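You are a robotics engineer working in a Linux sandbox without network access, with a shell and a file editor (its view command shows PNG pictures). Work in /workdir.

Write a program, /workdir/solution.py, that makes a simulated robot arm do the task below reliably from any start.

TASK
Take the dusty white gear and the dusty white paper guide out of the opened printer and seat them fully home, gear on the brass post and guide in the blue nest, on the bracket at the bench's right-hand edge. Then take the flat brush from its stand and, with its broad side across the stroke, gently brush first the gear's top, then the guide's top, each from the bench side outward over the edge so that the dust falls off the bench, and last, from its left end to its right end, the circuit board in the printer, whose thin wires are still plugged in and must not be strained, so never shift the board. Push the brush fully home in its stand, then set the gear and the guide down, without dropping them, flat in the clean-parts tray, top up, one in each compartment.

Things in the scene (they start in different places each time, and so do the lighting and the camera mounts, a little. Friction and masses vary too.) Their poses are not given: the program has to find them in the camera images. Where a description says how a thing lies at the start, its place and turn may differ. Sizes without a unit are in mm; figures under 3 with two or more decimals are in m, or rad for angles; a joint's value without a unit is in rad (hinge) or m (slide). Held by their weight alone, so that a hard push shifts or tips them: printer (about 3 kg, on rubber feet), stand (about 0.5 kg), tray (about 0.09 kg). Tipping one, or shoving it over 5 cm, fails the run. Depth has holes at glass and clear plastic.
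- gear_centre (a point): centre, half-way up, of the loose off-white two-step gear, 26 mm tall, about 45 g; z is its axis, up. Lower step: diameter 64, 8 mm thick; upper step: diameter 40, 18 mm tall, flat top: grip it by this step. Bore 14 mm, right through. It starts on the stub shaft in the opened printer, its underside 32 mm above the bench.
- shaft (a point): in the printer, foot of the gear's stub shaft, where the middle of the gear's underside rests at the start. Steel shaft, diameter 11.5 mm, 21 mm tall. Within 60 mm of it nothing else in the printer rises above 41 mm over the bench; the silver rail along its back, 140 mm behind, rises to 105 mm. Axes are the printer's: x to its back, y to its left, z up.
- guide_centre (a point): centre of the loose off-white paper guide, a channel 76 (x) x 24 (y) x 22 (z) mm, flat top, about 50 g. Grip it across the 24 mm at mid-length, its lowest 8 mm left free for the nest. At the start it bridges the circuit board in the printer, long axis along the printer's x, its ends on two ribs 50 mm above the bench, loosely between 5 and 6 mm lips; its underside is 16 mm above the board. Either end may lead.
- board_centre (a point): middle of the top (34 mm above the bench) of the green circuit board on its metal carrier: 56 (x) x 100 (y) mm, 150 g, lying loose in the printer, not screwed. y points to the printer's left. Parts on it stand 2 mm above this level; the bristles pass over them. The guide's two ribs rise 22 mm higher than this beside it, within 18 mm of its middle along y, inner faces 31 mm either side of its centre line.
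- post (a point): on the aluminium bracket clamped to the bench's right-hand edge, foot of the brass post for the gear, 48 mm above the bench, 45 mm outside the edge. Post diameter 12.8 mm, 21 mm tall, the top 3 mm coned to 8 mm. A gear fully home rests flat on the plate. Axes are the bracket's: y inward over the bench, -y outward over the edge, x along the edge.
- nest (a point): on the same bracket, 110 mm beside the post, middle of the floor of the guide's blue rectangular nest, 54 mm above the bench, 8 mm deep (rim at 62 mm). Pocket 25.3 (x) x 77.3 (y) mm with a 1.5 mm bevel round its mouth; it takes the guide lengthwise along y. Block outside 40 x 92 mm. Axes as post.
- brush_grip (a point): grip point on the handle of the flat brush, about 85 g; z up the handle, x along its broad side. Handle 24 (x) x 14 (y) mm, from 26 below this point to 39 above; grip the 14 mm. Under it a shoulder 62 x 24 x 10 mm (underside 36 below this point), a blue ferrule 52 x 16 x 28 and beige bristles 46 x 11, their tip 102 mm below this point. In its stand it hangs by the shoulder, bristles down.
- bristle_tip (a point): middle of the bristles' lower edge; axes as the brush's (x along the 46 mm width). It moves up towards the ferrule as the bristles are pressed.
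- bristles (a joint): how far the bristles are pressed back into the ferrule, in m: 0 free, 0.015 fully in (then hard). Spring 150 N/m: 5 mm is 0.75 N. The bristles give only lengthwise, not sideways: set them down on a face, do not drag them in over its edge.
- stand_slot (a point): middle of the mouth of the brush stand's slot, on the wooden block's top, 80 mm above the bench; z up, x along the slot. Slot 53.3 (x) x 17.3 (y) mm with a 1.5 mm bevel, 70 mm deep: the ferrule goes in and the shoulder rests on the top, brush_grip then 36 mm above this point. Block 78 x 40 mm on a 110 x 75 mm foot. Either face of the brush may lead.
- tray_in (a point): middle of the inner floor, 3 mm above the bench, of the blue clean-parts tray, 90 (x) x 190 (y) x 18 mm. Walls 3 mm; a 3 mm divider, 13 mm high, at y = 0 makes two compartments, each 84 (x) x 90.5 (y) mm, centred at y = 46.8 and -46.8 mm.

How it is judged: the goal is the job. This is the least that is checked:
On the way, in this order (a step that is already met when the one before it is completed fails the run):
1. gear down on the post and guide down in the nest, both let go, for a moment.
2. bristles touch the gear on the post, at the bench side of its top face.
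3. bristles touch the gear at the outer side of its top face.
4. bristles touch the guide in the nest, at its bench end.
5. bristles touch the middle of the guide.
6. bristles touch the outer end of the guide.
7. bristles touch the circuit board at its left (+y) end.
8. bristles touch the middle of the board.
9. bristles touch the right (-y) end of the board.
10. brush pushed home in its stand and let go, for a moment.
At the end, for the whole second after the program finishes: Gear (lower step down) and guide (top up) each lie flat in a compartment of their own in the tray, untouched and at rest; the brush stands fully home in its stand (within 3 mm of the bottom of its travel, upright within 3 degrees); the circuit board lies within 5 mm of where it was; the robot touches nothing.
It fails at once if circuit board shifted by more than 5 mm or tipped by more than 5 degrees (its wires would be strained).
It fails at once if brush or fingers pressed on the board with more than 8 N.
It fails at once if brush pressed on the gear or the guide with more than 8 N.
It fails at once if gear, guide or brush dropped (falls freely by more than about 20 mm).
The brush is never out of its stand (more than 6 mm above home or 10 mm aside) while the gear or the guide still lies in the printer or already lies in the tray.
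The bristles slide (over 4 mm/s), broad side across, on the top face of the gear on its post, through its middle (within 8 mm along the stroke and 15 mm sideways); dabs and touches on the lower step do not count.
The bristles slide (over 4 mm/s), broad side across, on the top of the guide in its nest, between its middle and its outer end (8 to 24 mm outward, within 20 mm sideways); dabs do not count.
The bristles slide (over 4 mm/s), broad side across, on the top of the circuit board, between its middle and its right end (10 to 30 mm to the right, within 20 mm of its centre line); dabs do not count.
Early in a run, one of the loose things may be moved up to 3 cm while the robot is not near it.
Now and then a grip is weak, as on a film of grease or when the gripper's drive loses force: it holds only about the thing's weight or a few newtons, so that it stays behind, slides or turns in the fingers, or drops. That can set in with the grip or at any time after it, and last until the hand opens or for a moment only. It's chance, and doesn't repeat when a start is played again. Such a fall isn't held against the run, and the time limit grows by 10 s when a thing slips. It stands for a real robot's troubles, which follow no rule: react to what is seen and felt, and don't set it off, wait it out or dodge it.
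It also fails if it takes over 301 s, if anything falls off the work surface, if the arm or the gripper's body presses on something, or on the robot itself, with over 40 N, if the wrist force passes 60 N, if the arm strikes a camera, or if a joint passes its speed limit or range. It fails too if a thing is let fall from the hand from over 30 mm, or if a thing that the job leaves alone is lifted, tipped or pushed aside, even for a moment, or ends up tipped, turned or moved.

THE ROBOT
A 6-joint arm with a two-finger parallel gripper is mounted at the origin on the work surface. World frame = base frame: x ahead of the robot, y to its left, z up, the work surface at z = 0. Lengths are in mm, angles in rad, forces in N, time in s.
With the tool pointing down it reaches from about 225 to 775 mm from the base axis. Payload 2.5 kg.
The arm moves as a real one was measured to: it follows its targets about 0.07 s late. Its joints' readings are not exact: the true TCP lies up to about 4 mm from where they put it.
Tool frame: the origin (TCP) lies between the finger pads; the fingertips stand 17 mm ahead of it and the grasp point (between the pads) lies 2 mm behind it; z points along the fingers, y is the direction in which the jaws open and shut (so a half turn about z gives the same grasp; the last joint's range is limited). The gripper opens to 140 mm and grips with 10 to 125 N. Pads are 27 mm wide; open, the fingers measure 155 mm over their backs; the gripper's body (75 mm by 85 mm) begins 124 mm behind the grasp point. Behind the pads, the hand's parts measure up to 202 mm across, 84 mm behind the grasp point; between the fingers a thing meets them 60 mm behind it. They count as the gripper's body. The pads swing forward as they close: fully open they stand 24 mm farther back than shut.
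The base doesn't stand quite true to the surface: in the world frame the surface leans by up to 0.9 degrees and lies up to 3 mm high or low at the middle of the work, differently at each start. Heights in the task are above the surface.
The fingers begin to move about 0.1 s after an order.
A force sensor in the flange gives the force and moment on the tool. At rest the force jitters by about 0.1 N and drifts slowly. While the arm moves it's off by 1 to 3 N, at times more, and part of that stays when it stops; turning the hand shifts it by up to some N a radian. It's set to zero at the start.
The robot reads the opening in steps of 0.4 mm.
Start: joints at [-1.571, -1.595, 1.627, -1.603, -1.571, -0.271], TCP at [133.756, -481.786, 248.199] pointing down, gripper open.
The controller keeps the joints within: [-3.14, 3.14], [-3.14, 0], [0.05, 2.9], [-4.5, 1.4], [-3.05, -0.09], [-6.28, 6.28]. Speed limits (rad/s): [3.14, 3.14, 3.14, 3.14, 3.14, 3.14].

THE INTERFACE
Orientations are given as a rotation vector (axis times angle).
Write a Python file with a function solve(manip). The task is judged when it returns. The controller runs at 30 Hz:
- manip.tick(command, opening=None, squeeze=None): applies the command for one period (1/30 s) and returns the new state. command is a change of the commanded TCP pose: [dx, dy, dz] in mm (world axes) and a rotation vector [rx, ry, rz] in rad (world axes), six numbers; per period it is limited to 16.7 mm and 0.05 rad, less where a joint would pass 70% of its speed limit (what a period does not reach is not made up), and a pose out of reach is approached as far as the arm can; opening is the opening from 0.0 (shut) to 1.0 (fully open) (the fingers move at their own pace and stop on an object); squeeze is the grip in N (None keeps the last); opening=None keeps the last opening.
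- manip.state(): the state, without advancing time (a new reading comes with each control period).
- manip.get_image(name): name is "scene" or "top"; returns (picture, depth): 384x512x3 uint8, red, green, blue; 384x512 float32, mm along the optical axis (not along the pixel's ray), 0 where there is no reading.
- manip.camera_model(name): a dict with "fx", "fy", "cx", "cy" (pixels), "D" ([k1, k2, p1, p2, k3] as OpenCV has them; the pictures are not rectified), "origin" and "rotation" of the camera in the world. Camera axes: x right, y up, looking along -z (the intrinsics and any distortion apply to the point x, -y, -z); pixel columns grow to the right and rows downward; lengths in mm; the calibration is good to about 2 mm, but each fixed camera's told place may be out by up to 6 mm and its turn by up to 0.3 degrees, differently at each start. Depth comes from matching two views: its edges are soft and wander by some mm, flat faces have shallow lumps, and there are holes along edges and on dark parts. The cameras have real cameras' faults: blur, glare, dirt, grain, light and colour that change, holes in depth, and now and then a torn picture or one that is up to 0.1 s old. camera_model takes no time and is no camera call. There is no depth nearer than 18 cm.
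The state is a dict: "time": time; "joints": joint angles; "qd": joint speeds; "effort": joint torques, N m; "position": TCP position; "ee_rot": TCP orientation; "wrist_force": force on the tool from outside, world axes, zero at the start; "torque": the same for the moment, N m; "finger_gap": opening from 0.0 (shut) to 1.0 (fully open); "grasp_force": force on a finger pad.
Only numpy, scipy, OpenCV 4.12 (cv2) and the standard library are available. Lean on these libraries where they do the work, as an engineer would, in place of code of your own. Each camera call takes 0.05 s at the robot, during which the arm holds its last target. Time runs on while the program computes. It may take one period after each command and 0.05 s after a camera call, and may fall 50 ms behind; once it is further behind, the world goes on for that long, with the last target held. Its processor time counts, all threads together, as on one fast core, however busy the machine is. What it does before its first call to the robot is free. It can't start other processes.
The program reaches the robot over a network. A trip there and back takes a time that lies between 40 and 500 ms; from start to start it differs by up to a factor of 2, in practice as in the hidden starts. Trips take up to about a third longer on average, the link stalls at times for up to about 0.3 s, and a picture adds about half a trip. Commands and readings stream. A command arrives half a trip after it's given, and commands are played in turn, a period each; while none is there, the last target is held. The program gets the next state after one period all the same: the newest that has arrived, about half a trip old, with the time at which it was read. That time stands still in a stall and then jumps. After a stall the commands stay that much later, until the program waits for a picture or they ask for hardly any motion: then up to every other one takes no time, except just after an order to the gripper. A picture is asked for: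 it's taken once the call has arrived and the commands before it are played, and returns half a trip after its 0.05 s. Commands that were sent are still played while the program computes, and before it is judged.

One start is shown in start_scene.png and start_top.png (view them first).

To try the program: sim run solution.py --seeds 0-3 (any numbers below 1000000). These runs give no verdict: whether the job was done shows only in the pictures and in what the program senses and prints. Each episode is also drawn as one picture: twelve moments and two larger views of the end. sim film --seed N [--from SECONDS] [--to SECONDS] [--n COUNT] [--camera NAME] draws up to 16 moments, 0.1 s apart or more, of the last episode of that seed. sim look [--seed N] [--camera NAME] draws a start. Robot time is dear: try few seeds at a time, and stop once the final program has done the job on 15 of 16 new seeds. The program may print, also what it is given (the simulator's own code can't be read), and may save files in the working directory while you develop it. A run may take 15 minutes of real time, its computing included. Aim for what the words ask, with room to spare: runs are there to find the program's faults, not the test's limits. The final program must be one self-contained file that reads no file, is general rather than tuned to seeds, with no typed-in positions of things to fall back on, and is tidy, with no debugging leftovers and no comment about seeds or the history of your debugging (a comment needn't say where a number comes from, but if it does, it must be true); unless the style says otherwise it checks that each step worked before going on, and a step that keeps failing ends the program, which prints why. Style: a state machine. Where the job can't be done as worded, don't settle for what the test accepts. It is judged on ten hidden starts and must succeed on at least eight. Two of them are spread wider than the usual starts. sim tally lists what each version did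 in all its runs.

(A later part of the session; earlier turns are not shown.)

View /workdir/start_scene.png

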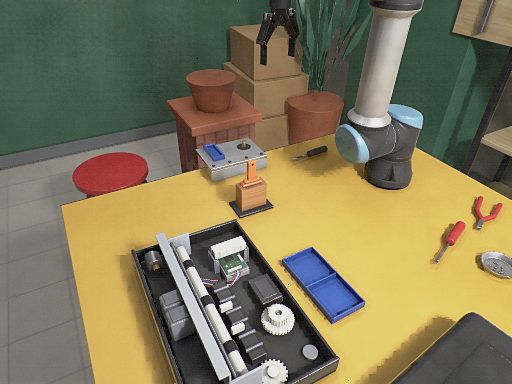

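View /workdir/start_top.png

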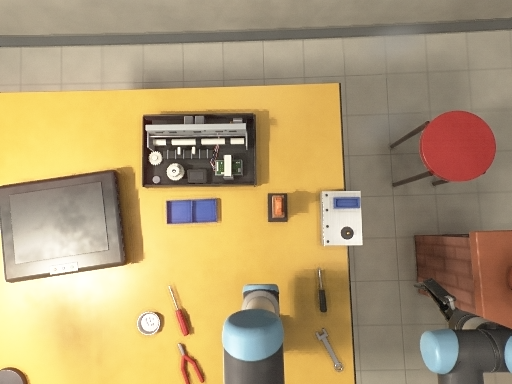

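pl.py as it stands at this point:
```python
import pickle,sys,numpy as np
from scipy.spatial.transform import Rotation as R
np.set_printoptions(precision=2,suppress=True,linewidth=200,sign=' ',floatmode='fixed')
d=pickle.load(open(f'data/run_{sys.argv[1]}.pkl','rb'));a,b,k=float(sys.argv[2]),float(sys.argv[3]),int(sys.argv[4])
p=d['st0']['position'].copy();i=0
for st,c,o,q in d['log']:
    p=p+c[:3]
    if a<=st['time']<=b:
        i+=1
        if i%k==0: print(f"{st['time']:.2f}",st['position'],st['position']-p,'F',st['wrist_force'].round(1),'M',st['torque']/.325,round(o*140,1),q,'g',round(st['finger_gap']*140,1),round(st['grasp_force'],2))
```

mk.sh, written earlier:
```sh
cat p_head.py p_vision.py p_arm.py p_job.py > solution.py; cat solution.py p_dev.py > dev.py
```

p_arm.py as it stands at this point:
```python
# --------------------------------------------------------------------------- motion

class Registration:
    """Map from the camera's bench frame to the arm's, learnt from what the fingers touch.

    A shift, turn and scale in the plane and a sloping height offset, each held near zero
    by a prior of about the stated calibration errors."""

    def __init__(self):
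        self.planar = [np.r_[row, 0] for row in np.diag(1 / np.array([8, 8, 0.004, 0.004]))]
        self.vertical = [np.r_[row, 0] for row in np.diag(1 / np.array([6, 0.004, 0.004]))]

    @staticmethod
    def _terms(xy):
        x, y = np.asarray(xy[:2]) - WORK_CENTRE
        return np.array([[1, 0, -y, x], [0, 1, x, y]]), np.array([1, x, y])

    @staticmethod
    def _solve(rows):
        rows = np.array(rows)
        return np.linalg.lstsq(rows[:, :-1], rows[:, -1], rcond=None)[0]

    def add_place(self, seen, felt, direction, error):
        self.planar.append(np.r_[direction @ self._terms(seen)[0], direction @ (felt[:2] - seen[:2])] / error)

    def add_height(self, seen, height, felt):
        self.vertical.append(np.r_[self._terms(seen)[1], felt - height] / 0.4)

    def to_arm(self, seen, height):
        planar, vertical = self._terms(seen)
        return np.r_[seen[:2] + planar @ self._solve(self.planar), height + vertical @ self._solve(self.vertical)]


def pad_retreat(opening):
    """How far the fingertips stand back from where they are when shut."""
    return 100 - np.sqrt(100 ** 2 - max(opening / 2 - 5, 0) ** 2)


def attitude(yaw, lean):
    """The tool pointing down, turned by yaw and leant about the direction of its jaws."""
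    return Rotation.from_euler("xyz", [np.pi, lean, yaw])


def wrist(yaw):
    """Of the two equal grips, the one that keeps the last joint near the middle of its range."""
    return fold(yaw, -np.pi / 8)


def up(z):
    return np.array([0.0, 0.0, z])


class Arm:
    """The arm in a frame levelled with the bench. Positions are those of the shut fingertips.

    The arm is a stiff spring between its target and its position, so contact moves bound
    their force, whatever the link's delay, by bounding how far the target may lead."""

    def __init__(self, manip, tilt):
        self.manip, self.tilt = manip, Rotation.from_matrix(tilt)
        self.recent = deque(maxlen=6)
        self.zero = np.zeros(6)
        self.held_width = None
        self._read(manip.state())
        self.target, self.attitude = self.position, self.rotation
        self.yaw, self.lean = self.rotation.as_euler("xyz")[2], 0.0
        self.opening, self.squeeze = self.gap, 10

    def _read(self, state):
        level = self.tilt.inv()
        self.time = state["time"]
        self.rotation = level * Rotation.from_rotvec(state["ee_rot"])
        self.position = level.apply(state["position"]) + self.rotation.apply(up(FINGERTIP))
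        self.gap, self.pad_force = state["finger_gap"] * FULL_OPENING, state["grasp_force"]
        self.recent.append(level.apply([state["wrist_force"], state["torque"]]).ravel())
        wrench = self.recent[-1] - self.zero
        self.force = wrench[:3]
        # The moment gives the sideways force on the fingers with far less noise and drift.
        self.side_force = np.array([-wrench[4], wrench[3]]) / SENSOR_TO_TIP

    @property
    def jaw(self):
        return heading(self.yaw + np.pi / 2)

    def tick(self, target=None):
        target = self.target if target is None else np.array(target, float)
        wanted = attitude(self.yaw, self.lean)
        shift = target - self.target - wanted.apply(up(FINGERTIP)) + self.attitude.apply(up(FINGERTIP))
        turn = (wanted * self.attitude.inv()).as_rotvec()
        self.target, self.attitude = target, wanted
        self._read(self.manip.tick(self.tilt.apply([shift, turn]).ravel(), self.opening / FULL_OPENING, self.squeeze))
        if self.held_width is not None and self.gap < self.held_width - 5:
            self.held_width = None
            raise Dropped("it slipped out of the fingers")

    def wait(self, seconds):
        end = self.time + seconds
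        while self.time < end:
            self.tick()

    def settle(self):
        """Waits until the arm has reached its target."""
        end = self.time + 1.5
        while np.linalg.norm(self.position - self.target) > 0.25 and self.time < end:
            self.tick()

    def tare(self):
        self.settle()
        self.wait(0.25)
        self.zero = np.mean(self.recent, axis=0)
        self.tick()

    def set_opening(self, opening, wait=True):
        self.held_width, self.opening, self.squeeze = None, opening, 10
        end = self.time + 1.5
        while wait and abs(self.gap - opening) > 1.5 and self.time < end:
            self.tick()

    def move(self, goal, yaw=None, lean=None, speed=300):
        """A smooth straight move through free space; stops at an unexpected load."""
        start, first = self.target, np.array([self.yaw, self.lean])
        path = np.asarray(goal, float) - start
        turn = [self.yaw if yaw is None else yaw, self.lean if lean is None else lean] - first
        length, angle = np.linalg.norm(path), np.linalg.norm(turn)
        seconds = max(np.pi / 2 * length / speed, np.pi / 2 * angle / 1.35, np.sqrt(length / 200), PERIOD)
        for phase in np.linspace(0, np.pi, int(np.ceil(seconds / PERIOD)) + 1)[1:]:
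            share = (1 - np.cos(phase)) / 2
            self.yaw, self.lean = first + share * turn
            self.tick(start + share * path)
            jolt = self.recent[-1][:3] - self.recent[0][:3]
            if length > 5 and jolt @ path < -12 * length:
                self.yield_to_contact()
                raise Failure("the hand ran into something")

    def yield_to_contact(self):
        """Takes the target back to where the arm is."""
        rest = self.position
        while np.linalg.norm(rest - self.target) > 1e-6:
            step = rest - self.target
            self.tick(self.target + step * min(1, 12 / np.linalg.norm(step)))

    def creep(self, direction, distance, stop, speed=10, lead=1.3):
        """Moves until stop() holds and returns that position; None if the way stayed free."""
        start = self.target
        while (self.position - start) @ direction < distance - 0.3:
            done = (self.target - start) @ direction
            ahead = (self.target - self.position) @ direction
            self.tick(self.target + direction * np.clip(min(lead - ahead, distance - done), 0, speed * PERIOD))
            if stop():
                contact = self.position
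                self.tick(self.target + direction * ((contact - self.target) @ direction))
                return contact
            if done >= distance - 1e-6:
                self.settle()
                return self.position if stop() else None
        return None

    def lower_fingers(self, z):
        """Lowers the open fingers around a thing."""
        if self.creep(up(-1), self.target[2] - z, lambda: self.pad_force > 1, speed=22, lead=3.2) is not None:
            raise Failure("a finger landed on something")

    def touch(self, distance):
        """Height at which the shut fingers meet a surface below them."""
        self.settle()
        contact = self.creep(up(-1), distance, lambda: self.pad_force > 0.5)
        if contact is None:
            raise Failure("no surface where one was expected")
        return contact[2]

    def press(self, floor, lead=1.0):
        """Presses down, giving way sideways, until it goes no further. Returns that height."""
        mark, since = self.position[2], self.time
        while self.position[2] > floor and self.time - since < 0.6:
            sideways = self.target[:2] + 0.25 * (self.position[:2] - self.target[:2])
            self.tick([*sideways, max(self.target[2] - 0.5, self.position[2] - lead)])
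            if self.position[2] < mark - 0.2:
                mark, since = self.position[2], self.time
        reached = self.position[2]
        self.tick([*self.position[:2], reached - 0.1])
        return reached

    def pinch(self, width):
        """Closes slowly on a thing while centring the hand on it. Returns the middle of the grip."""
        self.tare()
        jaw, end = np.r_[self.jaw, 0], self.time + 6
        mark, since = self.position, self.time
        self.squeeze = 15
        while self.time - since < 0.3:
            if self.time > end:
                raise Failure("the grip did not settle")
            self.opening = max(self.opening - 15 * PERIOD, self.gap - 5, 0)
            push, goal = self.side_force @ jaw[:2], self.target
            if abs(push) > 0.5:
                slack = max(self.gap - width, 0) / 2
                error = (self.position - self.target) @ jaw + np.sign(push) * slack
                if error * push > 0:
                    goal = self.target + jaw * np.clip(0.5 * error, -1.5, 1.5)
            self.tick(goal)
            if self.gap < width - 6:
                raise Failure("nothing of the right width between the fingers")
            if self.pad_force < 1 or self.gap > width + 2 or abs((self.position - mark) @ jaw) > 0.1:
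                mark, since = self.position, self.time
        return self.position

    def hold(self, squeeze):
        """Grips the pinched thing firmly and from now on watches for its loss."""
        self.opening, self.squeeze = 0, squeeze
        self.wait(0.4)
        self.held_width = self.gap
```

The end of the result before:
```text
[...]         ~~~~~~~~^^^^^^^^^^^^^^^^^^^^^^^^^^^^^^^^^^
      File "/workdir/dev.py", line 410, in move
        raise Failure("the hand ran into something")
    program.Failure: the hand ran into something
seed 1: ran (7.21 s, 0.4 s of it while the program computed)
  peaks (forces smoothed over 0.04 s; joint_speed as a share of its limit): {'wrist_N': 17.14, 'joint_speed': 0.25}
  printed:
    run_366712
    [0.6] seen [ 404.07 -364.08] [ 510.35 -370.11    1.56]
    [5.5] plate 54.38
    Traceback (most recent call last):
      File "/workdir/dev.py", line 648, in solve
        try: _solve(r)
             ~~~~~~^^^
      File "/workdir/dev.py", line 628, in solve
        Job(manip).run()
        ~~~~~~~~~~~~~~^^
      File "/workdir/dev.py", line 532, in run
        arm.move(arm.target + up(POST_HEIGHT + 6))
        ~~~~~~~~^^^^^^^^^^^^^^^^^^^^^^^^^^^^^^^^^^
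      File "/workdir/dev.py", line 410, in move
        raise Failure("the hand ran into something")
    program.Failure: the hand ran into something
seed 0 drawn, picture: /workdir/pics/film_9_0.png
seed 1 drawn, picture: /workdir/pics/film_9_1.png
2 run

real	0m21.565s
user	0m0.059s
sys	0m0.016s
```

```bash
cd /workdir; python3 - <<'E'
s=open('p_arm.py').read()
s=s.replace('''            jolt = self.recent[-1][:3] - self.recent[0][:3]
            if length > 5 and jolt @ path < -12 * length:
''','''            if np.r_[self.side_force, self.force[2]] @ path < -12 * length and length > 5:
''')
open('p_arm.py','w').write(s)
E
sh mk.sh; time sim run dev.py --seeds 0-1
```

```text
seed 0: ran (177.87 s, 2.61 s of it while the program computed)
  peaks (forces smoothed over 0.04 s; joint_speed as a share of its limit): {'wrist_N': 29.06, 'joint_speed': 0.55}
  printed:
    run_368985
    [0.5] seen [ 427.59 -343.3 ] [ 537.33 -346.06    1.56]
    [6.3] plate 49.51
    [11.4] post [ 422.32 -343.27   57.58] [-5.27  0.03] 11.4
    [18.1] post [ 422.25 -345.87   57.63] [-5.34 -2.57] 11.4
    [18.8] P [ 422.31 -345.86   49.5 ]
    [23.8] nest [ 532.2  -347.24   46.  ] [-5.13 -1.18] 91.18
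    [30.4] nest [ 532.39 -347.24   53.55] [-4.94 -1.18] 39.3
    [31.1] N [ 532.39 -347.24   55.5 ] 110.08 -0.72
    [38.2] gear top 59.18 [648.34 190.13  59.41]
    [42.4] gear [648.37 190.15  42.84] [0.02 0.02] 39.3
    [48.8] gear [648.41 190.13  42.84] [ 0.04 -0.01] 38.51
    [59.6] gear seat -0.19 [ 0.26 -0.73] [-8.09  9.74 26.56]
    [61.4] gear top 25.96
    [62.2] guide [648.17  -7.67  -0.11] 0.99
    [68.7] guide [ 0.02 -0.02 10.11] 23.19
    [75.5] guide seat -0.05 [ 0.72 -0.6 ] [-4.81  6.32 16.62]
    [77.3] guide top 21.96
    [83.9] brush top -0.2
    [91.0] brush [ -0.01  -0.   -58.15] 13.76
    [99.0] free [0.45 0.8  0.62] [-0.07  0.06 -0.08]
    [100.3] down [0.22 0.31 1.9 ] [-0.07  0.03  0.  ]
    [106.4] free [0.3  0.43 1.11] [-0.07  0.03 -0.06]
    [107.8] down [ 0.51 -0.31  1.47] [-0.06  0.04 -0.02]
    [117.9] free [-0.08 -0.37  0.18] [-0.1   0.01 -0.09]
    [119.2] down [-0.23 -0.5   1.38] [-0.07  0.03 -0.  ]
    [136.7] stow [ 1.35 -0.98 -0.2 ] [-6.59  2.37 25.26]
    [138.7] brush top -0.02
    [142.2] tray [413.22  96.11  -1.55] 0.98
    [146.3] regrip [-0.01 -0.08 10.16] 39.3
    [154.9] tray 1.11 [-5.6   0.27 23.11]
    [163.3] regrip [-0.01 -0.02 10.11] 23.19
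    [171.8] tray 0.23 [-5.78  1.96 23.77]
seed 1: ran (177.66 s, 1.74 s of it while the program computed)
  peaks (forces smoothed over 0.04 s; joint_speed as a share of its limit): {'wrist_N': 27.89, 'joint_speed': 0.5}
  printed:
    run_366712
    [0.5] seen [ 404.1 -364.1] [ 510.36 -369.19    1.56]
    [5.8] plate 54.38
    [10.9] post [ 406.7  -364.07   62.52] [2.6  0.03] 11.4
    [17.8] post [ 406.55 -374.06   62.52] [ 2.45 -9.96] 11.4
    [18.5] P [ 406.55 -374.02   54.37]
    [23.1] nest [ 513.07 -377.43   50.91] [ 2.71 -8.24] 91.57
    [28.7] nest [ 516.61 -377.52   58.42] [ 6.26 -8.33] 39.3
    [29.3] N [ 516.61 -377.48   60.37] 110.12 -1.8
    [37.4] gear top 62.21 [667.02 203.47  63.89]
    [42.6] gear [667.47 203.48  45.93] [0.45 0.01] 39.3
    [49.3] gear [667.56 202.16  46.04] [ 0.15 -1.31] 38.51
    [60.8] gear seat -0.17 [-0.77 -0.48] [-8.9   9.27 24.32]
    [62.7] gear top 25.98
    [63.4] guide [696.65  14.3    0.08] 0.99
    [70.3] guide [ 0.04 -0.02 10.12] 23.19
    [77.0] guide seat 5.61 [0.78 0.4 ] [-6.21  6.89 16.97]
    [78.9] guide top 22.15
    [84.9] brush top -0.39
    [91.5] brush [  0.02  -0.02 -58.32] 13.76
    [99.8] free [0.27 0.31 0.15] [-0.06  0.08 -0.08]
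    [101.1] down [-0.63  0.77  0.97] [-0.02  0.06 -0.02]
    [107.4] free [-1.54 -0.15  0.26] [-0.05  0.05 -0.08]
    [108.7] down [-0.82 -0.52  1.35] [-0.03  0.03 -0.  ]
    [118.9] free [ 0.01 -0.48 -0.41] [-0.08  0.02 -0.11]
    [120.5] down [-0.38 -0.29  1.08] [-0.03  0.01  0.01]
    [135.2] stow [ 1.25 -0.63 -0.26] [-4.79  1.42 19.93]
    [137.3] brush top -0.03
    [140.4] tray [434.84 131.31  -1.5 ] 0.99
    [144.2] regrip [ 0.03 -0.09 10.19] 39.3
    [153.7] tray -0.11 [-3.27 -0.52 18.54]
    [162.8] regrip [ 0.03 -0.02 10.12] 23.19
    [171.4] tray -0.02 [-3.77  1.64 19.25]
seed 0 drawn, picture: /workdir/pics/film_11_0.png
seed 1 drawn, picture: /workdir/pics/film_11_1.png
2 run

real	6m2.900s
user	0m0.028s
sys	0m0.020s
```

View /workdir/pics/film_11_0.png

```bash
cd /workdir; python3 pl.py 366712 74.5 77.6 3;python3 pl.py 368985 127 137 6; python3 pl.py 368985 97 103 4; python3 pl.py 368985 151 155.5 5; sim tally
```

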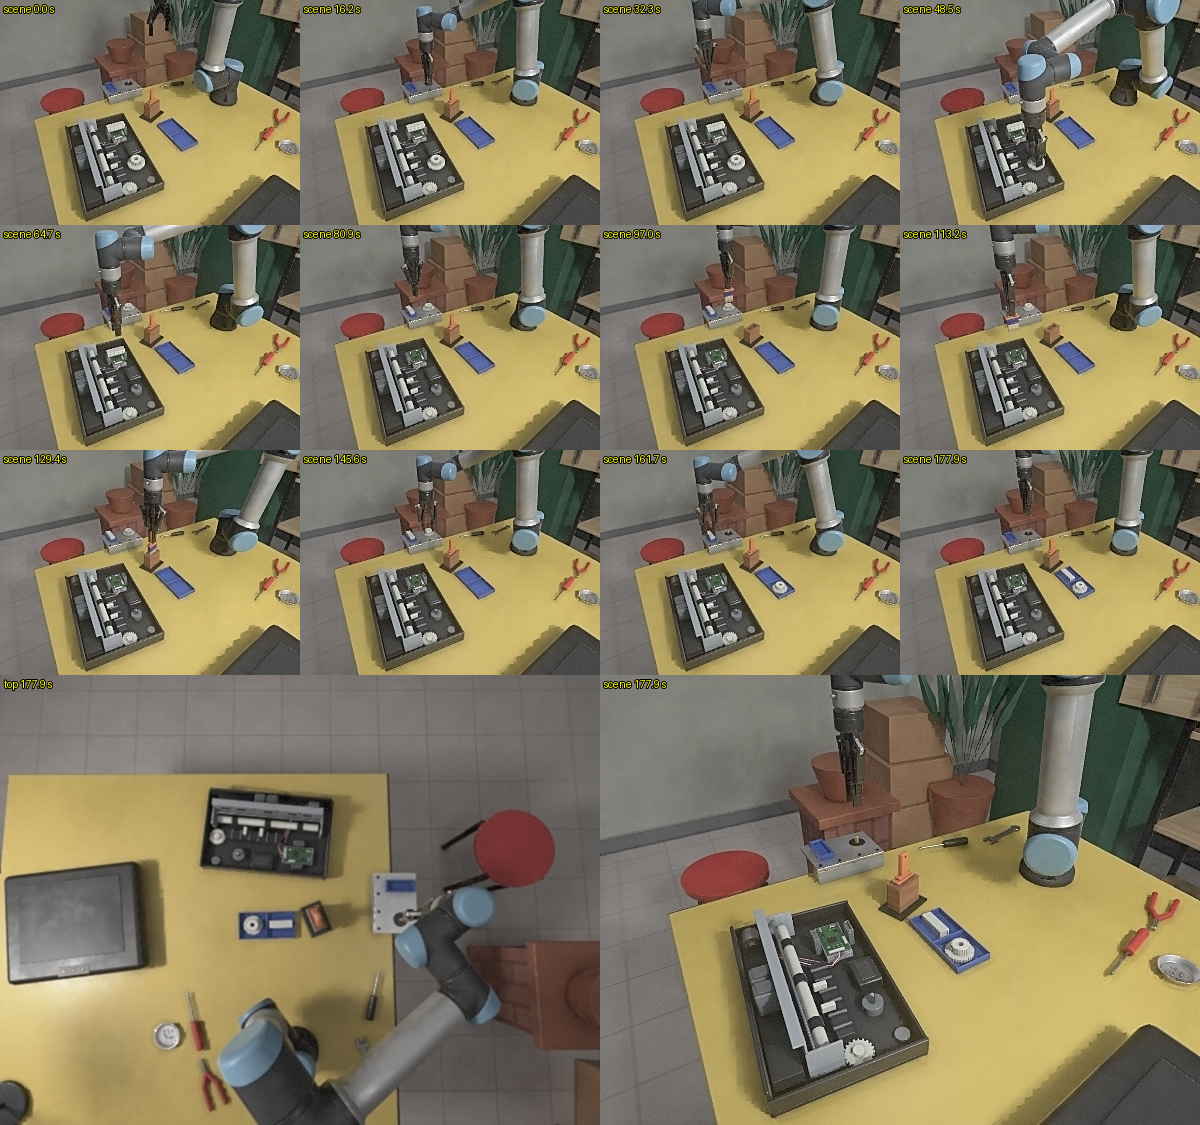

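```text
74.59 [ 517.75 -377.65   89.83] [-0.23  0.22  0.51] F [-1.10 -0.70 -1.80] M [-0.06 -0.08 -0.04] 0.0 40 g 20.8 45.49
74.69 [ 517.87 -377.74   89.08] [-0.11  0.13 -0.23] F [-0.90 -0.50 -0.10] M [-0.11 -0.04 -0.04] 0.0 40 g 20.8 45.5
74.79 [ 517.92 -377.82   89.20] [-0.06  0.05 -0.12] F [-1.40 -0.40  0.30] M [-0.08 -0.05 -0.03] 0.0 40 g 20.8 45.5
74.89 [ 517.95 -377.83   89.24] [-0.03  0.04 -0.07] F [-1.30 -0.60  0.20] M [-0.08 -0.05 -0.05] 0.0 40 g 20.8 45.5
74.99 [ 517.95 -377.82   89.28] [-0.03  0.05 -0.03] F [-1.20 -0.50  0.10] M [-0.08 -0.04 -0.05] 0.0 40 g 20.8 45.5
75.09 [ 517.93 -377.84   89.25] [-0.01  0.01  0.93] F [-1.10 -0.30  0.30] M [-0.09 -0.03 -0.05] 0.0 40 g 20.8 45.5
75.18 [ 517.95 -377.84   89.20] [ 0.02 -0.00  1.21] F [-0.90 -0.40  0.40] M [ 0.02 -0.06 -0.05] 0.0 40 g 20.8 45.5
75.29 [ 517.89 -377.78   88.06] [-0.04  0.05  0.75] F [-1.20  0.20 -0.50] M [-0.05 -0.04 -0.05] 0.0 40 g 20.8 45.5
75.39 [ 517.89 -377.80   87.78] [ 0.01  0.00  1.18] F [-1.00 -0.20  0.20] M [ 0.05 -0.06 -0.05] 0.0 40 g 20.8 45.5
75.48 [ 517.89 -377.77   87.01] [ 0.00  0.02  0.94] F [-1.00 -0.40  0.50] M [-0.03 -0.07 -0.05] 0.0 40 g 20.8 45.5
75.59 [ 517.85 -377.74   86.39] [-0.00  0.03  1.14] F [-0.70 -0.20  0.80] M [-0.03 -0.06 -0.02] 0.0 40 g 20.8 45.5
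75.68 [ 517.87 -377.74   85.81] [ 0.04  0.01  1.05] F [-0.80  0.00  0.10] M [ 0.09 -0.08 -0.04] 0.0 40 g 20.8 45.5
75.80 [ 517.83 -377.70   85.08] [ 0.01  0.03  1.14] F [-1.30  1.30  2.30] M [ 0.85  0.30 -0.11] 0.0 40 g 20.8 45.71
75.89 [ 517.94 -377.67   84.77] [ 0.11  0.04  1.10] F [-1.50  2.60  5.90] M [ 2.27  0.82 -0.20] 0.0 40 g 20.8 46.03
75.99 [ 518.09 -377.61   84.43] [ 0.17  0.06  1.20] F [-2.30  3.90  9.70] M [ 3.59  1.42 -0.25] 0.0 40 g 20.8 46.36
76.09 [ 518.22 -377.54   84.30] [ 0.19  0.08  1.21] F [-2.80  4.70 11.40] M [ 4.46  1.78 -0.32] 0.0 40 g 20.8 46.53
76.19 [ 518.38 -377.49   84.16] [ 0.21  0.08  1.27] F [-2.80  5.40 12.70] M [ 5.02  2.22 -0.41] 0.0 40 g 20.8 46.67
76.29 [ 518.47 -377.46   84.07] [ 0.15  0.06  1.26] F [-3.90  5.80 14.00] M [ 5.33  2.97 -0.46] 0.0 40 g 20.8 46.76
76.39 [ 518.54 -377.44   84.00] [ 0.11  0.06  1.27] F [-4.80  6.10 14.70] M [ 5.60  4.13 -0.51] 0.0 40 g 20.8 46.87
76.49 [ 518.58 -377.43   83.94] [ 0.07  0.04  1.26] F [-5.60  6.10 15.80] M [ 5.78  5.06 -0.55] 0.0 40 g 20.8 46.93
76.58 [ 518.61 -377.43   83.94] [ 0.05  0.03  1.30] F [-6.00  6.40 16.30] M [ 5.97  5.75 -0.55] 0.0 40 g 20.8 46.99
76.69 [ 518.64 -377.42   83.90] [ 0.05  0.03  1.29] F [-6.40  6.40 16.80] M [ 6.11  6.36 -0.55] 0.0 40 g 20.8 47.04
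76.79 [ 518.66 -377.43   83.92] [ 0.04  0.01  1.31] F [-6.80  6.30 17.30] M [ 6.22  6.73 -0.55] 0.0 40 g 20.8 47.06
76.88 [ 518.66 -377.41   83.88] [ 0.01  0.03  1.29] F [-6.80  6.60 17.60] M [ 6.28  6.97 -0.53] 0.0 40 g 20.8 47.08
76.99 [ 518.69 -377.42   83.91] [ 0.00  0.02  0.09] F [-7.30  6.60 17.40] M [ 6.21  7.09 -0.55] 38.0 10 g 20.8 47.07
77.09 [ 518.65 -377.40   84.15] [-0.04  0.03  0.33] F [-6.00  3.90 11.80] M [ 3.52  5.37 -0.51] 38.0 10 g 20.8 46.59
77.19 [ 518.62 -377.52   84.45] [-0.07 -0.09  0.63] F [-1.20 -0.70  0.60] M [-0.07 -0.02 -0.03] 38.0 10 g 24.8 0.0
77.28 [ 518.69 -377.43   83.93] [ 0.02  0.02 -0.33] F [-1.10 -0.50  0.10] M [-0.03 -0.07 -0.04] 38.0 10 g 37.7 0.0
77.40 [ 518.66 -377.44   83.86] [ 0.28  0.23 -5.71] F [-0.90 -0.40 -0.00] M [-0.06 -0.09 -0.02] 38.0 10 g 38.1 0.0
77.49 [ 518.42 -377.40   85.45] [ 0.33  0.48 -9.42] F [-1.30 -0.10 -0.60] M [-0.06 -0.09 -0.02] 38.0 10 g 38.1 0.0
77.59 [ 518.23 -377.69   91.28] [ 0.16  0.20 -4.03] F [-2.20 -0.60 -0.50] M [-0.02 -0.04 -0.09] 0.0 10 g 38.1 0.0
127.17 [426.65 -71.76 172.34] [-0.01  0.02  1.04] F [-9.10 -6.70 -0.60] M [-0.76  0.98  0.32] 0.0 60 g 13.0 58.31
127.38 [426.57 -71.72 170.90] [-0.03  0.02  1.11] F [-8.80 -7.10 -0.90] M [-0.81  0.96  0.32] 0.0 60 g 13.0 58.31
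127.58 [426.51 -71.68 169.43] [-0.01  0.02  1.10] F [-9.40 -6.90 -0.50] M [-0.80  0.96  0.32] 0.0 60 g 13.0 58.31
127.77 [426.45 -71.65 167.99] [-0.01 -0.00  1.15] F [-9.20 -7.10 -0.10] M [-0.75  0.93  0.31] 0.0 60 g 13.0 58.31
127.97 [426.38 -71.62 166.44] [ 0.00 -0.01  1.06] F [-9.40 -6.60 -0.70] M [-0.76  1.00  0.30] 0.0 60 g 13.0 58.31
128.18 [426.30 -71.57 164.94] [-0.01 -0.00  1.01] F [-9.30 -6.30 -0.70] M [-0.70  0.97  0.31] 0.0 60 g 13.0 58.31
128.38 [426.23 -71.52 163.46] [-0.01  0.02  1.00] F [-9.00 -7.00  0.10] M [-0.77  0.96  0.32] 0.0 60 g 13.0 58.31
128.57 [426.18 -71.50 161.97] [-0.00  0.00  1.06] F [-9.10 -6.60 -0.80] M [-0.77  0.99  0.30] 0.0 60 g 13.0 58.31
128.76 [426.09 -71.45 160.60] [-0.01  0.01  1.17] F [-9.00 -6.80 -0.80] M [-0.78  0.94  0.32] 0.0 60 g 13.0 58.31
128.97 [426.03 -71.42 159.07] [-0.00 -0.00  1.13] F [-8.70 -6.60 -1.30] M [-0.74  0.92  0.29] 0.0 60 g 13.0 58.31
129.17 [425.97 -71.39 157.61] [ 0.02 -0.01  1.09] F [-8.70 -6.60 -1.00] M [-0.77  0.90  0.29] 0.0 60 g 13.0 58.31
129.38 [425.88 -71.35 156.06] [-0.01 -0.01  1.05] F [-8.80 -6.10 -1.00] M [-0.72  0.90  0.28] 0.0 60 g 13.0 58.31
129.57 [425.81 -71.31 154.53] [-0.01 -0.01  0.96] F [-9.10 -6.20 -0.80] M [-0.73  0.95  0.29] 0.0 60 g 13.0 58.31
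129.77 [425.74 -71.26 153.15] [-0.01  0.00  1.13] F [-8.90 -6.50 -0.80] M [-0.78  0.95  0.29] 0.0 60 g 13.0 58.31
129.97 [425.66 -71.22 151.57] [-0.01 -0.00  1.03] F [-8.80 -7.20 -1.30] M [-0.81  0.91  0.28] 0.0 60 g 13.0 58.31
130.18 [425.58 -71.18 150.12] [-0.02  0.00  1.08] F [-9.40 -6.50 -0.80] M [-0.79  0.95  0.29] 0.0 60 g 13.0 58.31
130.37 [425.51 -71.12 148.68] [-0.01  0.02  1.13] F [-8.70 -6.70 -1.10] M [-0.76  0.92  0.27] 0.0 60 g 13.0 58.31
130.57 [425.44 -71.10 147.12] [-0.01  0.00  1.06] F [-9.30 -6.80 -1.00] M [-0.78  0.99  0.31] 0.0 60 g 13.0 58.31
130.78 [425.35 -71.05 145.61] [-0.02  0.01  1.04] F [-8.80 -6.90 -1.10] M [-0.81  0.90  0.29] 0.0 60 g 13.0 58.31
130.96 [425.29 -71.02 144.23] [-0.01  0.00  1.10] F [-9.50 -6.40 -0.50] M [-0.73  1.00  0.29] 0.0 60 g 13.0 58.31
131.18 [425.23 -70.97 142.65] [ 0.01  0.00  1.03] F [-9.40 -6.10 -0.90] M [-0.72  0.96  0.31] 0.0 60 g 13.0 58.31
131.38 [425.46 -71.10 141.72] [ 0.22 -0.12  1.15] F [-12.30  -5.30  15.40] M [ 1.06  4.51  0.35] 0.0 60 g 13.4 60.15
131.57 [425.72 -71.23 141.17] [ 0.16 -0.07  0.99] F [-8.50 -7.20 -0.80] M [-1.53 -0.32  0.25] 0.0 60 g 13.0 58.51
131.78 [425.59 -71.15 139.68] [ 0.05 -0.02  0.88] F [-9.20 -6.10 -1.20] M [-0.89  0.57  0.29] 0.0 60 g 13.0 58.51
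131.97 [425.56 -71.12 138.30] [ 0.03 -0.00  0.92] F [-8.40 -7.20 -0.60] M [-1.01  0.31  0.25] 0.0 60 g 13.0 58.51
132.18 [425.56 -71.12 136.94] [ 0.05 -0.02  0.96] F [-8.00 -6.90 -0.70] M [-1.05  0.19  0.24] 0.0 60 g 13.0 58.51
132.38 [425.53 -71.09 135.57] [ 0.02 -0.00  1.04] F [-8.60 -6.80 -0.70] M [-1.00  0.24  0.26] 0.0 60 g 13.0 58.51
132.57 [425.53 -71.09 134.20] [ 0.02 -0.01  1.03] F [-8.30 -6.60 -1.50] M [-1.06  0.14  0.24] 0.0 60 g 13.0 58.51
132.78 [425.54 -71.07 132.84] [ 0.04 -0.01  1.08] F [-9.20 -7.20 -0.60] M [-1.01  0.28  0.29] 0.0 60 g 13.0 58.51
132.97 [425.52 -71.06 131.51] [ 0.03 -0.01  1.07] F [-9.30 -6.80 -0.50] M [-0.97  0.31  0.27] 0.0 60 g 13.0 58.51
133.18 [425.52 -71.04 130.14] [ 0.03 -0.01  1.07] F [-8.70 -7.30 -0.40] M [-0.99  0.28  0.25] 0.0 60 g 13.0 58.51
133.38 [425.51 -71.03 128.77] [ 0.04 -0.01  1.01] F [-7.90 -6.90 -0.20] M [-0.97  0.19  0.24] 0.0 60 g 13.0 58.51
133.57 [425.49 -71.00 127.38] [ 0.02 -0.00  1.06] F [-8.50 -6.80 -0.20] M [-1.00  0.24  0.26] 0.0 60 g 13.0 58.51
133.78 [425.50 -71.00 126.01] [ 0.03 -0.02  1.00] F [-8.90 -6.50 -0.60] M [-0.97  0.22  0.25] 0.0 60 g 13.0 58.51
133.97 [425.49 -70.97 124.65] [ 0.03  0.00  0.99] F [-8.40 -6.70 -1.30] M [-1.00  0.24  0.26] 0.0 60 g 13.0 58.51
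134.18 [425.48 -70.96 123.29] [ 0.03 -0.00  1.04] F [-8.10 -6.60 -1.30] M [-0.94  0.21  0.27] 0.0 60 g 13.0 58.51
134.38 [425.48 -70.96 121.93] [ 0.03 -0.02  1.08] F [-8.80 -6.80 -1.00] M [-0.92  0.25  0.25] 0.0 60 g 13.0 58.51
134.57 [425.47 -70.94 120.62] [ 0.03 -0.01  1.12] F [-8.20 -6.50 -0.50] M [-0.91  0.20  0.25] 0.0 60 g 13.0 58.51
134.76 [425.47 -70.94 119.35] [ 0.04 -0.02  1.19] F [-8.70 -7.10 -0.40] M [-0.97  0.23  0.25] 0.0 60 g 13.0 58.52
134.97 [425.47 -70.93 118.33] [ 0.05 -0.02  1.25] F [-8.70 -6.80 -1.10] M [-0.90  0.32  0.26] 0.0 60 g 13.0 58.51
135.18 [425.45 -70.91 117.05] [ 0.03 -0.02  1.04] F [-8.60 -6.80 -1.30] M [-1.06  0.09  0.26] 0.0 60 g 13.0 58.52
135.38 [425.46 -70.88 115.68] [ 0.04 -0.00  1.02] F [-8.30 -6.40 -0.60] M [-0.96  0.11  0.25] 0.0 60 g 13.0 58.52
135.57 [425.45 -70.86 114.34] [ 0.04 -0.01  1.00] F [-8.90 -6.70 -0.80] M [-0.94  0.22  0.25] 0.0 60 g 13.0 58.52
135.78 [426.02 -71.14 113.88] [ 0.40 -0.18  1.27] F [-12.80  -4.40  21.50] M [ 1.50  5.31  0.33] 0.0 60 g 13.4 61.21
135.97 [426.51 -71.38 113.86] [ 0.35 -0.16  1.28] F [-13.40  -4.10  22.00] M [ 1.60  5.63  0.35] 0.0 60 g 13.4 61.36
136.18 [426.97 -71.64 113.87] [ 0.28 -0.14  1.30] F [-16.20  -3.80  24.50] M [ 2.36  7.71  0.27] 0.0 60 g 13.4 61.61
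136.38 [427.49 -71.91 113.87] [ 0.32 -0.16  1.29] F [-15.80  -4.50  23.40] M [ 1.91  6.86  0.41] 0.0 60 g 13.4 61.57
136.57 [427.97 -72.15 113.86] [ 0.31 -0.15  1.30] F [-15.50  -4.20  23.40] M [ 1.94  6.79  0.37] 0.0 60 g 13.4 61.57
136.78 [428.46 -72.41 113.86] [ 0.23 -0.11  0.09] F [-15.70  -4.60  23.80] M [ 1.95  6.79  0.40] 32.0 10 g 13.4 61.57
136.97 [428.24 -72.31 113.84] [ 0.01 -0.01  0.08] F [-9.80 -6.80  0.00] M [-0.80  1.03  0.29] 32.0 10 g 30.7 0.0
97.10 [ 422.68 -333.72  194.99] [-0.01  0.02  2.14] F [-8.00 -4.70 -0.30] M [-0.54  0.83  0.20] 0.0 60 g 13.4 58.24
97.23 [ 422.65 -333.69  192.97] [-0.04  0.03  2.11] F [-8.10 -4.30 -0.60] M [-0.55  0.88  0.21] 0.0 60 g 13.4 58.24
97.37 [ 422.64 -333.68  190.97] [-0.05  0.02  2.11] F [-9.00 -3.50 -1.00] M [-0.42  0.95  0.23] 0.0 60 g 13.4 58.23
97.50 [ 422.65 -333.64  188.96] [-0.03  0.04  2.10] F [-8.40 -3.30 -0.00] M [-0.38  0.85  0.21] 0.0 60 g 13.4 58.24
97.63 [ 422.66 -333.63  186.98] [-0.02  0.04  2.12] F [-8.20 -3.60 -0.90] M [-0.47  0.83  0.20] 0.0 60 g 13.4 58.23
97.77 [ 422.65 -333.61  184.97] [-0.02  0.03  2.11] F [-8.60 -4.20 -0.80] M [-0.44  0.88  0.23] 0.0 60 g 13.4 58.24
97.89 [ 422.64 -333.59  183.10] [-0.04  0.03  2.24] F [-8.00 -3.50 -1.10] M [-0.42  0.84  0.21] 0.0 60 g 13.4 58.24
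98.03 [ 422.64 -333.58  180.97] [-0.04  0.02  2.11] F [-8.30 -3.60 -0.60] M [-0.45  0.88  0.23] 0.0 60 g 13.4 58.24
98.17 [ 422.64 -333.56  178.99] [-0.03  0.03  2.13] F [-7.90 -3.70 -1.30] M [-0.53  0.86  0.18] 0.0 60 g 13.4 58.24
98.30 [ 422.63 -333.55  176.98] [-0.04  0.01  2.12] F [-8.10 -3.40 -0.60] M [-0.45  0.84  0.21] 0.0 60 g 13.4 58.24
98.43 [ 422.62 -333.50  175.05] [-0.05  0.07  0.19] F [-8.80 -4.00 -1.10] M [-0.46  0.89  0.21] 0.0 60 g 13.4 58.24
98.57 [ 422.62 -333.51  174.77] [-0.04  0.05 -0.09] F [-8.10 -3.30 -0.80] M [-0.46  0.84  0.21] 0.0 60 g 13.4 58.24
98.70 [ 422.63 -333.52  174.80] [-0.04  0.04 -0.06] F [-8.10 -3.40 -1.20] M [-0.45  0.85  0.20] 0.0 60 g 13.4 58.23
98.83 [ 422.63 -333.52  174.79] [-0.04  0.05 -0.07] F [-8.30 -3.50 -1.10] M [-0.43  0.85  0.21] 0.0 60 g 13.4 58.23
98.97 [ 422.63 -333.50  174.80] [-0.04  0.06 -0.06] F [-8.50 -3.60 -1.10] M [-0.44  0.86  0.20] 0.0 60 g 13.4 58.24
99.10 [ 422.63 -333.54  174.80] [-0.03  0.02  0.94] F [-8.30 -3.60 -1.00] M [-0.44  0.85  0.18] 0.0 60 g 13.4 58.24
99.22 [ 422.65 -333.56  174.11] [-0.01 -0.02  2.25] F [-8.50 -4.20 -0.60] M [-0.45  0.86  0.20] 0.0 60 g 13.4 58.24
99.37 [ 422.63 -333.49  171.98] [-0.03  0.03  2.12] F [-8.50 -4.00 -0.50] M [-0.45  0.92  0.22] 0.0 60 g 13.4 58.24
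99.50 [ 422.64 -333.46  170.00] [-0.02  0.03  2.14] F [-8.00 -3.40 -0.40] M [-0.38  0.95  0.25] 0.0 60 g 13.4 58.24
99.63 [ 422.63 -333.47  168.03] [-0.03  0.02  1.17] F [-8.70 -3.90  0.30] M [-0.29  1.01  0.25] 0.0 60 g 13.4 58.25
99.77 [ 422.63 -333.44  166.84] [-0.03  0.04 -0.02] F [-8.10 -4.20  0.10] M [-0.41  0.90  0.20] 0.0 60 g 13.4 58.26
99.90 [ 422.65 -333.46  166.84] [-0.01  0.02 -0.02] F [-8.30 -3.90  0.30] M [-0.30  0.99  0.20] 0.0 60 g 13.4 58.27
100.03 [ 422.64 -333.47  166.86] [-0.02  0.02 -0.00] F [-8.40 -4.20  0.20] M [-0.28  0.97  0.22] 0.0 60 g 13.4 58.27
100.17 [ 422.64 -333.45  166.85] [-0.02  0.03 -0.01] F [-8.30 -4.00  0.20] M [-0.28  0.99  0.19] 0.0 60 g 13.4 58.27
100.30 [ 422.65 -333.46  166.86] [-0.01  0.03  0.00] F [-8.40 -4.10  0.40] M [-0.27  0.97  0.20] 0.0 60 g 13.4 58.27
100.43 [ 422.64 -333.45  166.86] [-0.01  0.38  0.00] F [-8.30 -3.90  0.20] M [-0.27  0.97  0.20] 0.0 60 g 13.4 58.27
100.57 [ 422.63 -333.78  166.87] [-0.00  1.52  0.03] F [-8.40 -2.90  0.50] M [-0.13  0.92  0.20] 0.0 60 g 13.4 58.27
100.70 [ 422.64 -335.09  166.87] [ 0.04  2.78  0.05] F [-8.80 -3.60  0.00] M [-0.18  0.91  0.24] 0.0 60 g 13.4 58.27
100.83 [ 422.61 -337.39  166.82] [ 0.05  4.04  0.04] F [-7.70 -3.60 -0.50] M [-0.23  0.81  0.21] 0.0 60 g 13.4 58.27
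100.97 [ 422.57 -341.03  166.81] [ 0.07  4.72  0.07] F [-8.30 -2.80  0.10] M [-0.18  0.87  0.21] 0.0 60 g 13.4 58.28
101.09 [ 422.52 -345.00  166.76] [ 0.08  5.64  0.06] F [-8.50 -3.60 -1.40] M [-0.23  0.88  0.22] 0.0 60 g 13.4 58.28
101.23 [ 422.46 -350.14  166.71] [ 0.09  5.69  0.07] F [-8.80 -3.80 -0.00] M [-0.20  0.87  0.23] 0.0 60 g 13.4 58.28
101.37 [ 422.38 -355.31  166.66] [ 0.07  5.75  0.06] F [-8.10 -3.40  0.70] M [-0.16  0.84  0.20] 0.0 60 g 13.4 58.28
101.49 [ 422.31 -360.22  166.61] [ 0.06  5.81  0.06] F [-8.30 -4.10  0.20] M [-0.22  0.81  0.17] 0.0 60 g 13.4 58.28
101.63 [ 422.24 -365.55  166.55] [ 0.04  4.98  0.05] F [-7.80 -3.30  0.20] M [-0.15  0.83  0.21] 0.0 60 g 13.4 58.28
101.77 [ 422.20 -370.12  166.51] [ 0.05  4.17  0.04] F [-7.40 -3.90 -1.50] M [-0.84  0.85  0.24] 0.0 60 g 13.4 58.28
101.90 [ 422.12 -373.91  166.38] [ 0.01  3.21 -0.06] F [-8.50 -3.60 -0.80] M [-0.47  0.92  0.24] 0.0 60 g 13.0 58.23
102.03 [ 422.06 -376.85  166.37] [-0.02  2.04 -0.05] F [-7.50 -2.40 -1.00] M [-0.43  0.82  0.21] 0.0 60 g 13.0 58.23
102.16 [ 422.05 -378.60  166.32] [-0.03  0.89 -0.09] F [-8.90 -3.70 -0.90] M [-0.49  0.92  0.23] 0.0 60 g 13.0 58.23
102.30 [ 422.02 -379.41  166.32] [-0.06  0.07 -0.57] F [-8.50 -3.20 -1.00] M [-0.44  0.88  0.22] 0.0 60 g 13.0 58.23
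102.43 [ 421.98 -379.36  166.80] [-0.12  0.22 -9.94] F [-8.60 -3.30 -1.80] M [-0.42  0.90  0.22] 0.0 60 g 13.0 58.23
102.56 [ 421.94 -379.36  174.51] [ -0.17   0.37 -17.00] F [-8.70 -5.10 -3.20] M [-0.46  0.90  0.21] 0.0 60 g 13.0 58.23
102.70 [ 422.11 -379.72  190.06] [-0.01  0.07 -8.37] F [-8.40 -3.20 -1.60] M [-0.39  0.93  0.22] 0.0 60 g 13.0 58.23
102.83 [ 422.35 -379.80  198.18] [-7.19 -4.14 -0.28] F [-9.30 -3.80 -0.20] M [-0.53  1.08  0.25] 0.0 60 g 13.0 58.23
102.96 [ 427.80 -376.65  198.47] [-22.03 -12.26  -0.07] F [-10.80  -4.50  -1.10] M [-0.80  1.52  0.25] 0.0 60 g 13.0 58.23
151.16 [ 407.49  138.70  183.92] [ 0.34 -0.28 31.46] F [ 1.50 -1.40  0.30] M [-0.08 -0.11 -0.01] 0.0 40 g 36.5 44.74
151.31 [ 407.40  139.02  151.26] [ 0.31 -0.39 43.34] F [ 2.60 -0.00  0.00] M [-0.08 -0.17 -0.02] 0.0 40 g 36.5 44.74
151.49 [ 407.12  139.48  102.54] [ 0.07 -0.29 32.79] F [ 0.30 -0.50 -0.40] M [-0.10 -0.18  0.00] 0.0 40 g 36.5 44.74
151.66 [ 406.76  139.82   66.34] [-0.26 -0.14 14.89] F [ 1.80 -0.50 -1.20] M [-0.14 -0.18  0.02] 0.0 40 g 36.5 44.74
151.82 [ 406.62  139.93   51.35] [-0.40 -0.03  0.46] F [ 0.80 -0.10 -1.20] M [-0.07 -0.13  0.02] 0.0 40 g 36.5 44.74
151.99 [ 406.94  139.97   50.83] [-0.08  0.01 -0.06] F [ 1.50  0.10 -0.30] M [-0.05 -0.18  0.02] 0.0 40 g 36.5 44.74
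152.16 [ 406.95  139.97   50.87] [-0.07  0.01 -0.03] F [ 1.40  0.20 -0.50] M [-0.03 -0.17  0.01] 0.0 40 g 36.5 44.74
152.32 [ 406.94  139.99   50.87] [-0.08  0.02  1.30] F [ 1.30  0.00 -0.20] M [-0.05 -0.16  0.02] 0.0 40 g 36.5 44.74
152.49 [ 407.00  139.99   49.16] [-0.02 -0.00  2.32] F [ 1.10 -0.00 -0.50] M [-0.12 -0.16  0.01] 0.0 40 g 36.5 44.74
152.65 [ 406.97  140.02   46.56] [-0.05 -0.01  2.56] F [ 1.60 -0.40 -0.20] M [-0.07 -0.15  0.01] 0.0 40 g 36.5 44.74
152.82 [ 406.94  140.04   43.67] [-0.07 -0.01  2.50] F [ 1.10 -0.30 -0.40] M [-0.15 -0.18 -0.01] 0.0 40 g 36.5 44.74
152.99 [ 406.94  140.07   40.85] [-0.07  0.00  1.71] F [ 2.10 -0.80 -0.40] M [-0.16 -0.20 -0.01] 0.0 40 g 36.5 44.74
153.15 [ 406.99  140.09   39.01] [-0.01 -0.01  2.11] F [ 1.20 -0.50 -0.70] M [-0.17 -0.17 -0.02] 0.0 40 g 36.5 44.74
153.32 [ 406.87  140.11   36.85] [-0.09  0.01  0.45] F [ 1.40 -0.40 -0.90] M [-0.12 -0.15  0.01] 0.0 40 g 36.5 44.74
153.49 [ 406.94  140.12   36.24] [ 0.04  0.01  0.64] F [ 1.40  0.20 -1.00] M [-0.08 -0.14  0.00] 0.0 40 g 36.5 44.74
153.66 [ 406.87  140.14   35.42] [ 0.04  0.01  0.76] F [ 1.60 -0.30 -0.80] M [-0.12 -0.15  0.01] 0.0 40 g 36.5 44.74
153.82 [ 406.77  140.15   34.51] [ 0.01  0.00  0.80] F [ 1.50 -0.30 -0.40] M [-0.13 -0.19 -0.02] 0.0 40 g 36.5 44.74
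153.99 [ 406.70  140.16   33.58] [-0.01 -0.01  0.86] F [ 1.60  0.50 -0.10] M [-0.06 -0.17  0.01] 0.0 40 g 36.5 44.74
154.15 [ 406.95  140.20   33.09] [ 0.22  0.01  0.98] F [-1.90 -0.40 14.20] M [-0.29  4.22  0.05] 0.0 40 g 36.5 45.97
154.32 [ 407.37  140.22   33.00] [ 0.29  0.00  0.98] F [-3.80 -0.80 21.60] M [-0.54  6.82  0.03] 0.0 40 g 36.5 46.68
154.49 [ 407.79  140.24   32.99] [ 0.32  0.00  0.99] F [-4.10 -0.60 23.00] M [-0.45  7.15  0.10] 0.0 40 g 36.5 46.77
154.66 [ 408.20  140.28   33.00] [ 0.34  0.02  1.01] F [-3.80  0.10 23.10] M [-0.41  7.17  0.10] 0.0 40 g 36.5 46.77
154.82 [ 408.59  140.31   33.01] [ 0.32  0.02  1.01] F [-4.20  0.10 22.40] M [-0.42  7.08  0.08] 0.0 40 g 36.5 46.76
154.99 [ 408.97  140.32   33.07] [ 0.28  0.01  0.16] F [-2.80 -0.20 15.80] M [-0.37  5.34  0.04] 50.0 10 g 36.5 46.27
155.16 [ 408.73  140.31   33.01] [ 0.04  0.00  0.10] F [ 1.30  0.00 -0.00] M [-0.07 -0.14  0.02] 50.0 10 g 48.7 0.0
155.32 [ 408.58  140.32   33.06] [-0.12  0.08 -7.34] F [ 2.10 -0.10 -0.70] M [-0.06 -0.22 -0.01] 50.0 10 g 49.9 0.0
155.49 [ 408.50  140.21   40.80] [ -0.21   0.12 -14.61] F [ 1.20  0.60 -0.40] M [ 0.00 -0.17  0.03] 50.0 10 g 49.9 0.0
version 1, cap.py: 4 runs, on seeds 0-3; peak wrist force 0 N, highest fall 0 mm, largest shift of a thing to be left alone 0 mm
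version 2, e1.py: 1 runs, on seeds 0; peak wrist force 64 N, highest fall 0 mm, largest shift of a thing to be left alone 0 mm
version 3, dev.py: 1 runs, on seeds 0; peak wrist force 19 N, highest fall 0 mm, largest shift of a thing to be left alone 0 mm
version 4, dev.py: 1 runs, on seeds 0; peak wrist force 23 N, highest fall 0 mm, largest shift of a thing to be left alone 0 mm
version 5, dev.py: 2 runs, on seeds 0-1; peak wrist force 18 N, highest fall 0 mm, largest shift of a thing to be left alone 0 mm
version 6, dev.py: 2 runs, on seeds 0-1; peak wrist force 29 N, highest fall 0 mm, largest shift of a thing to be left alone 0 mm
The program as it stands hasn't run.
```

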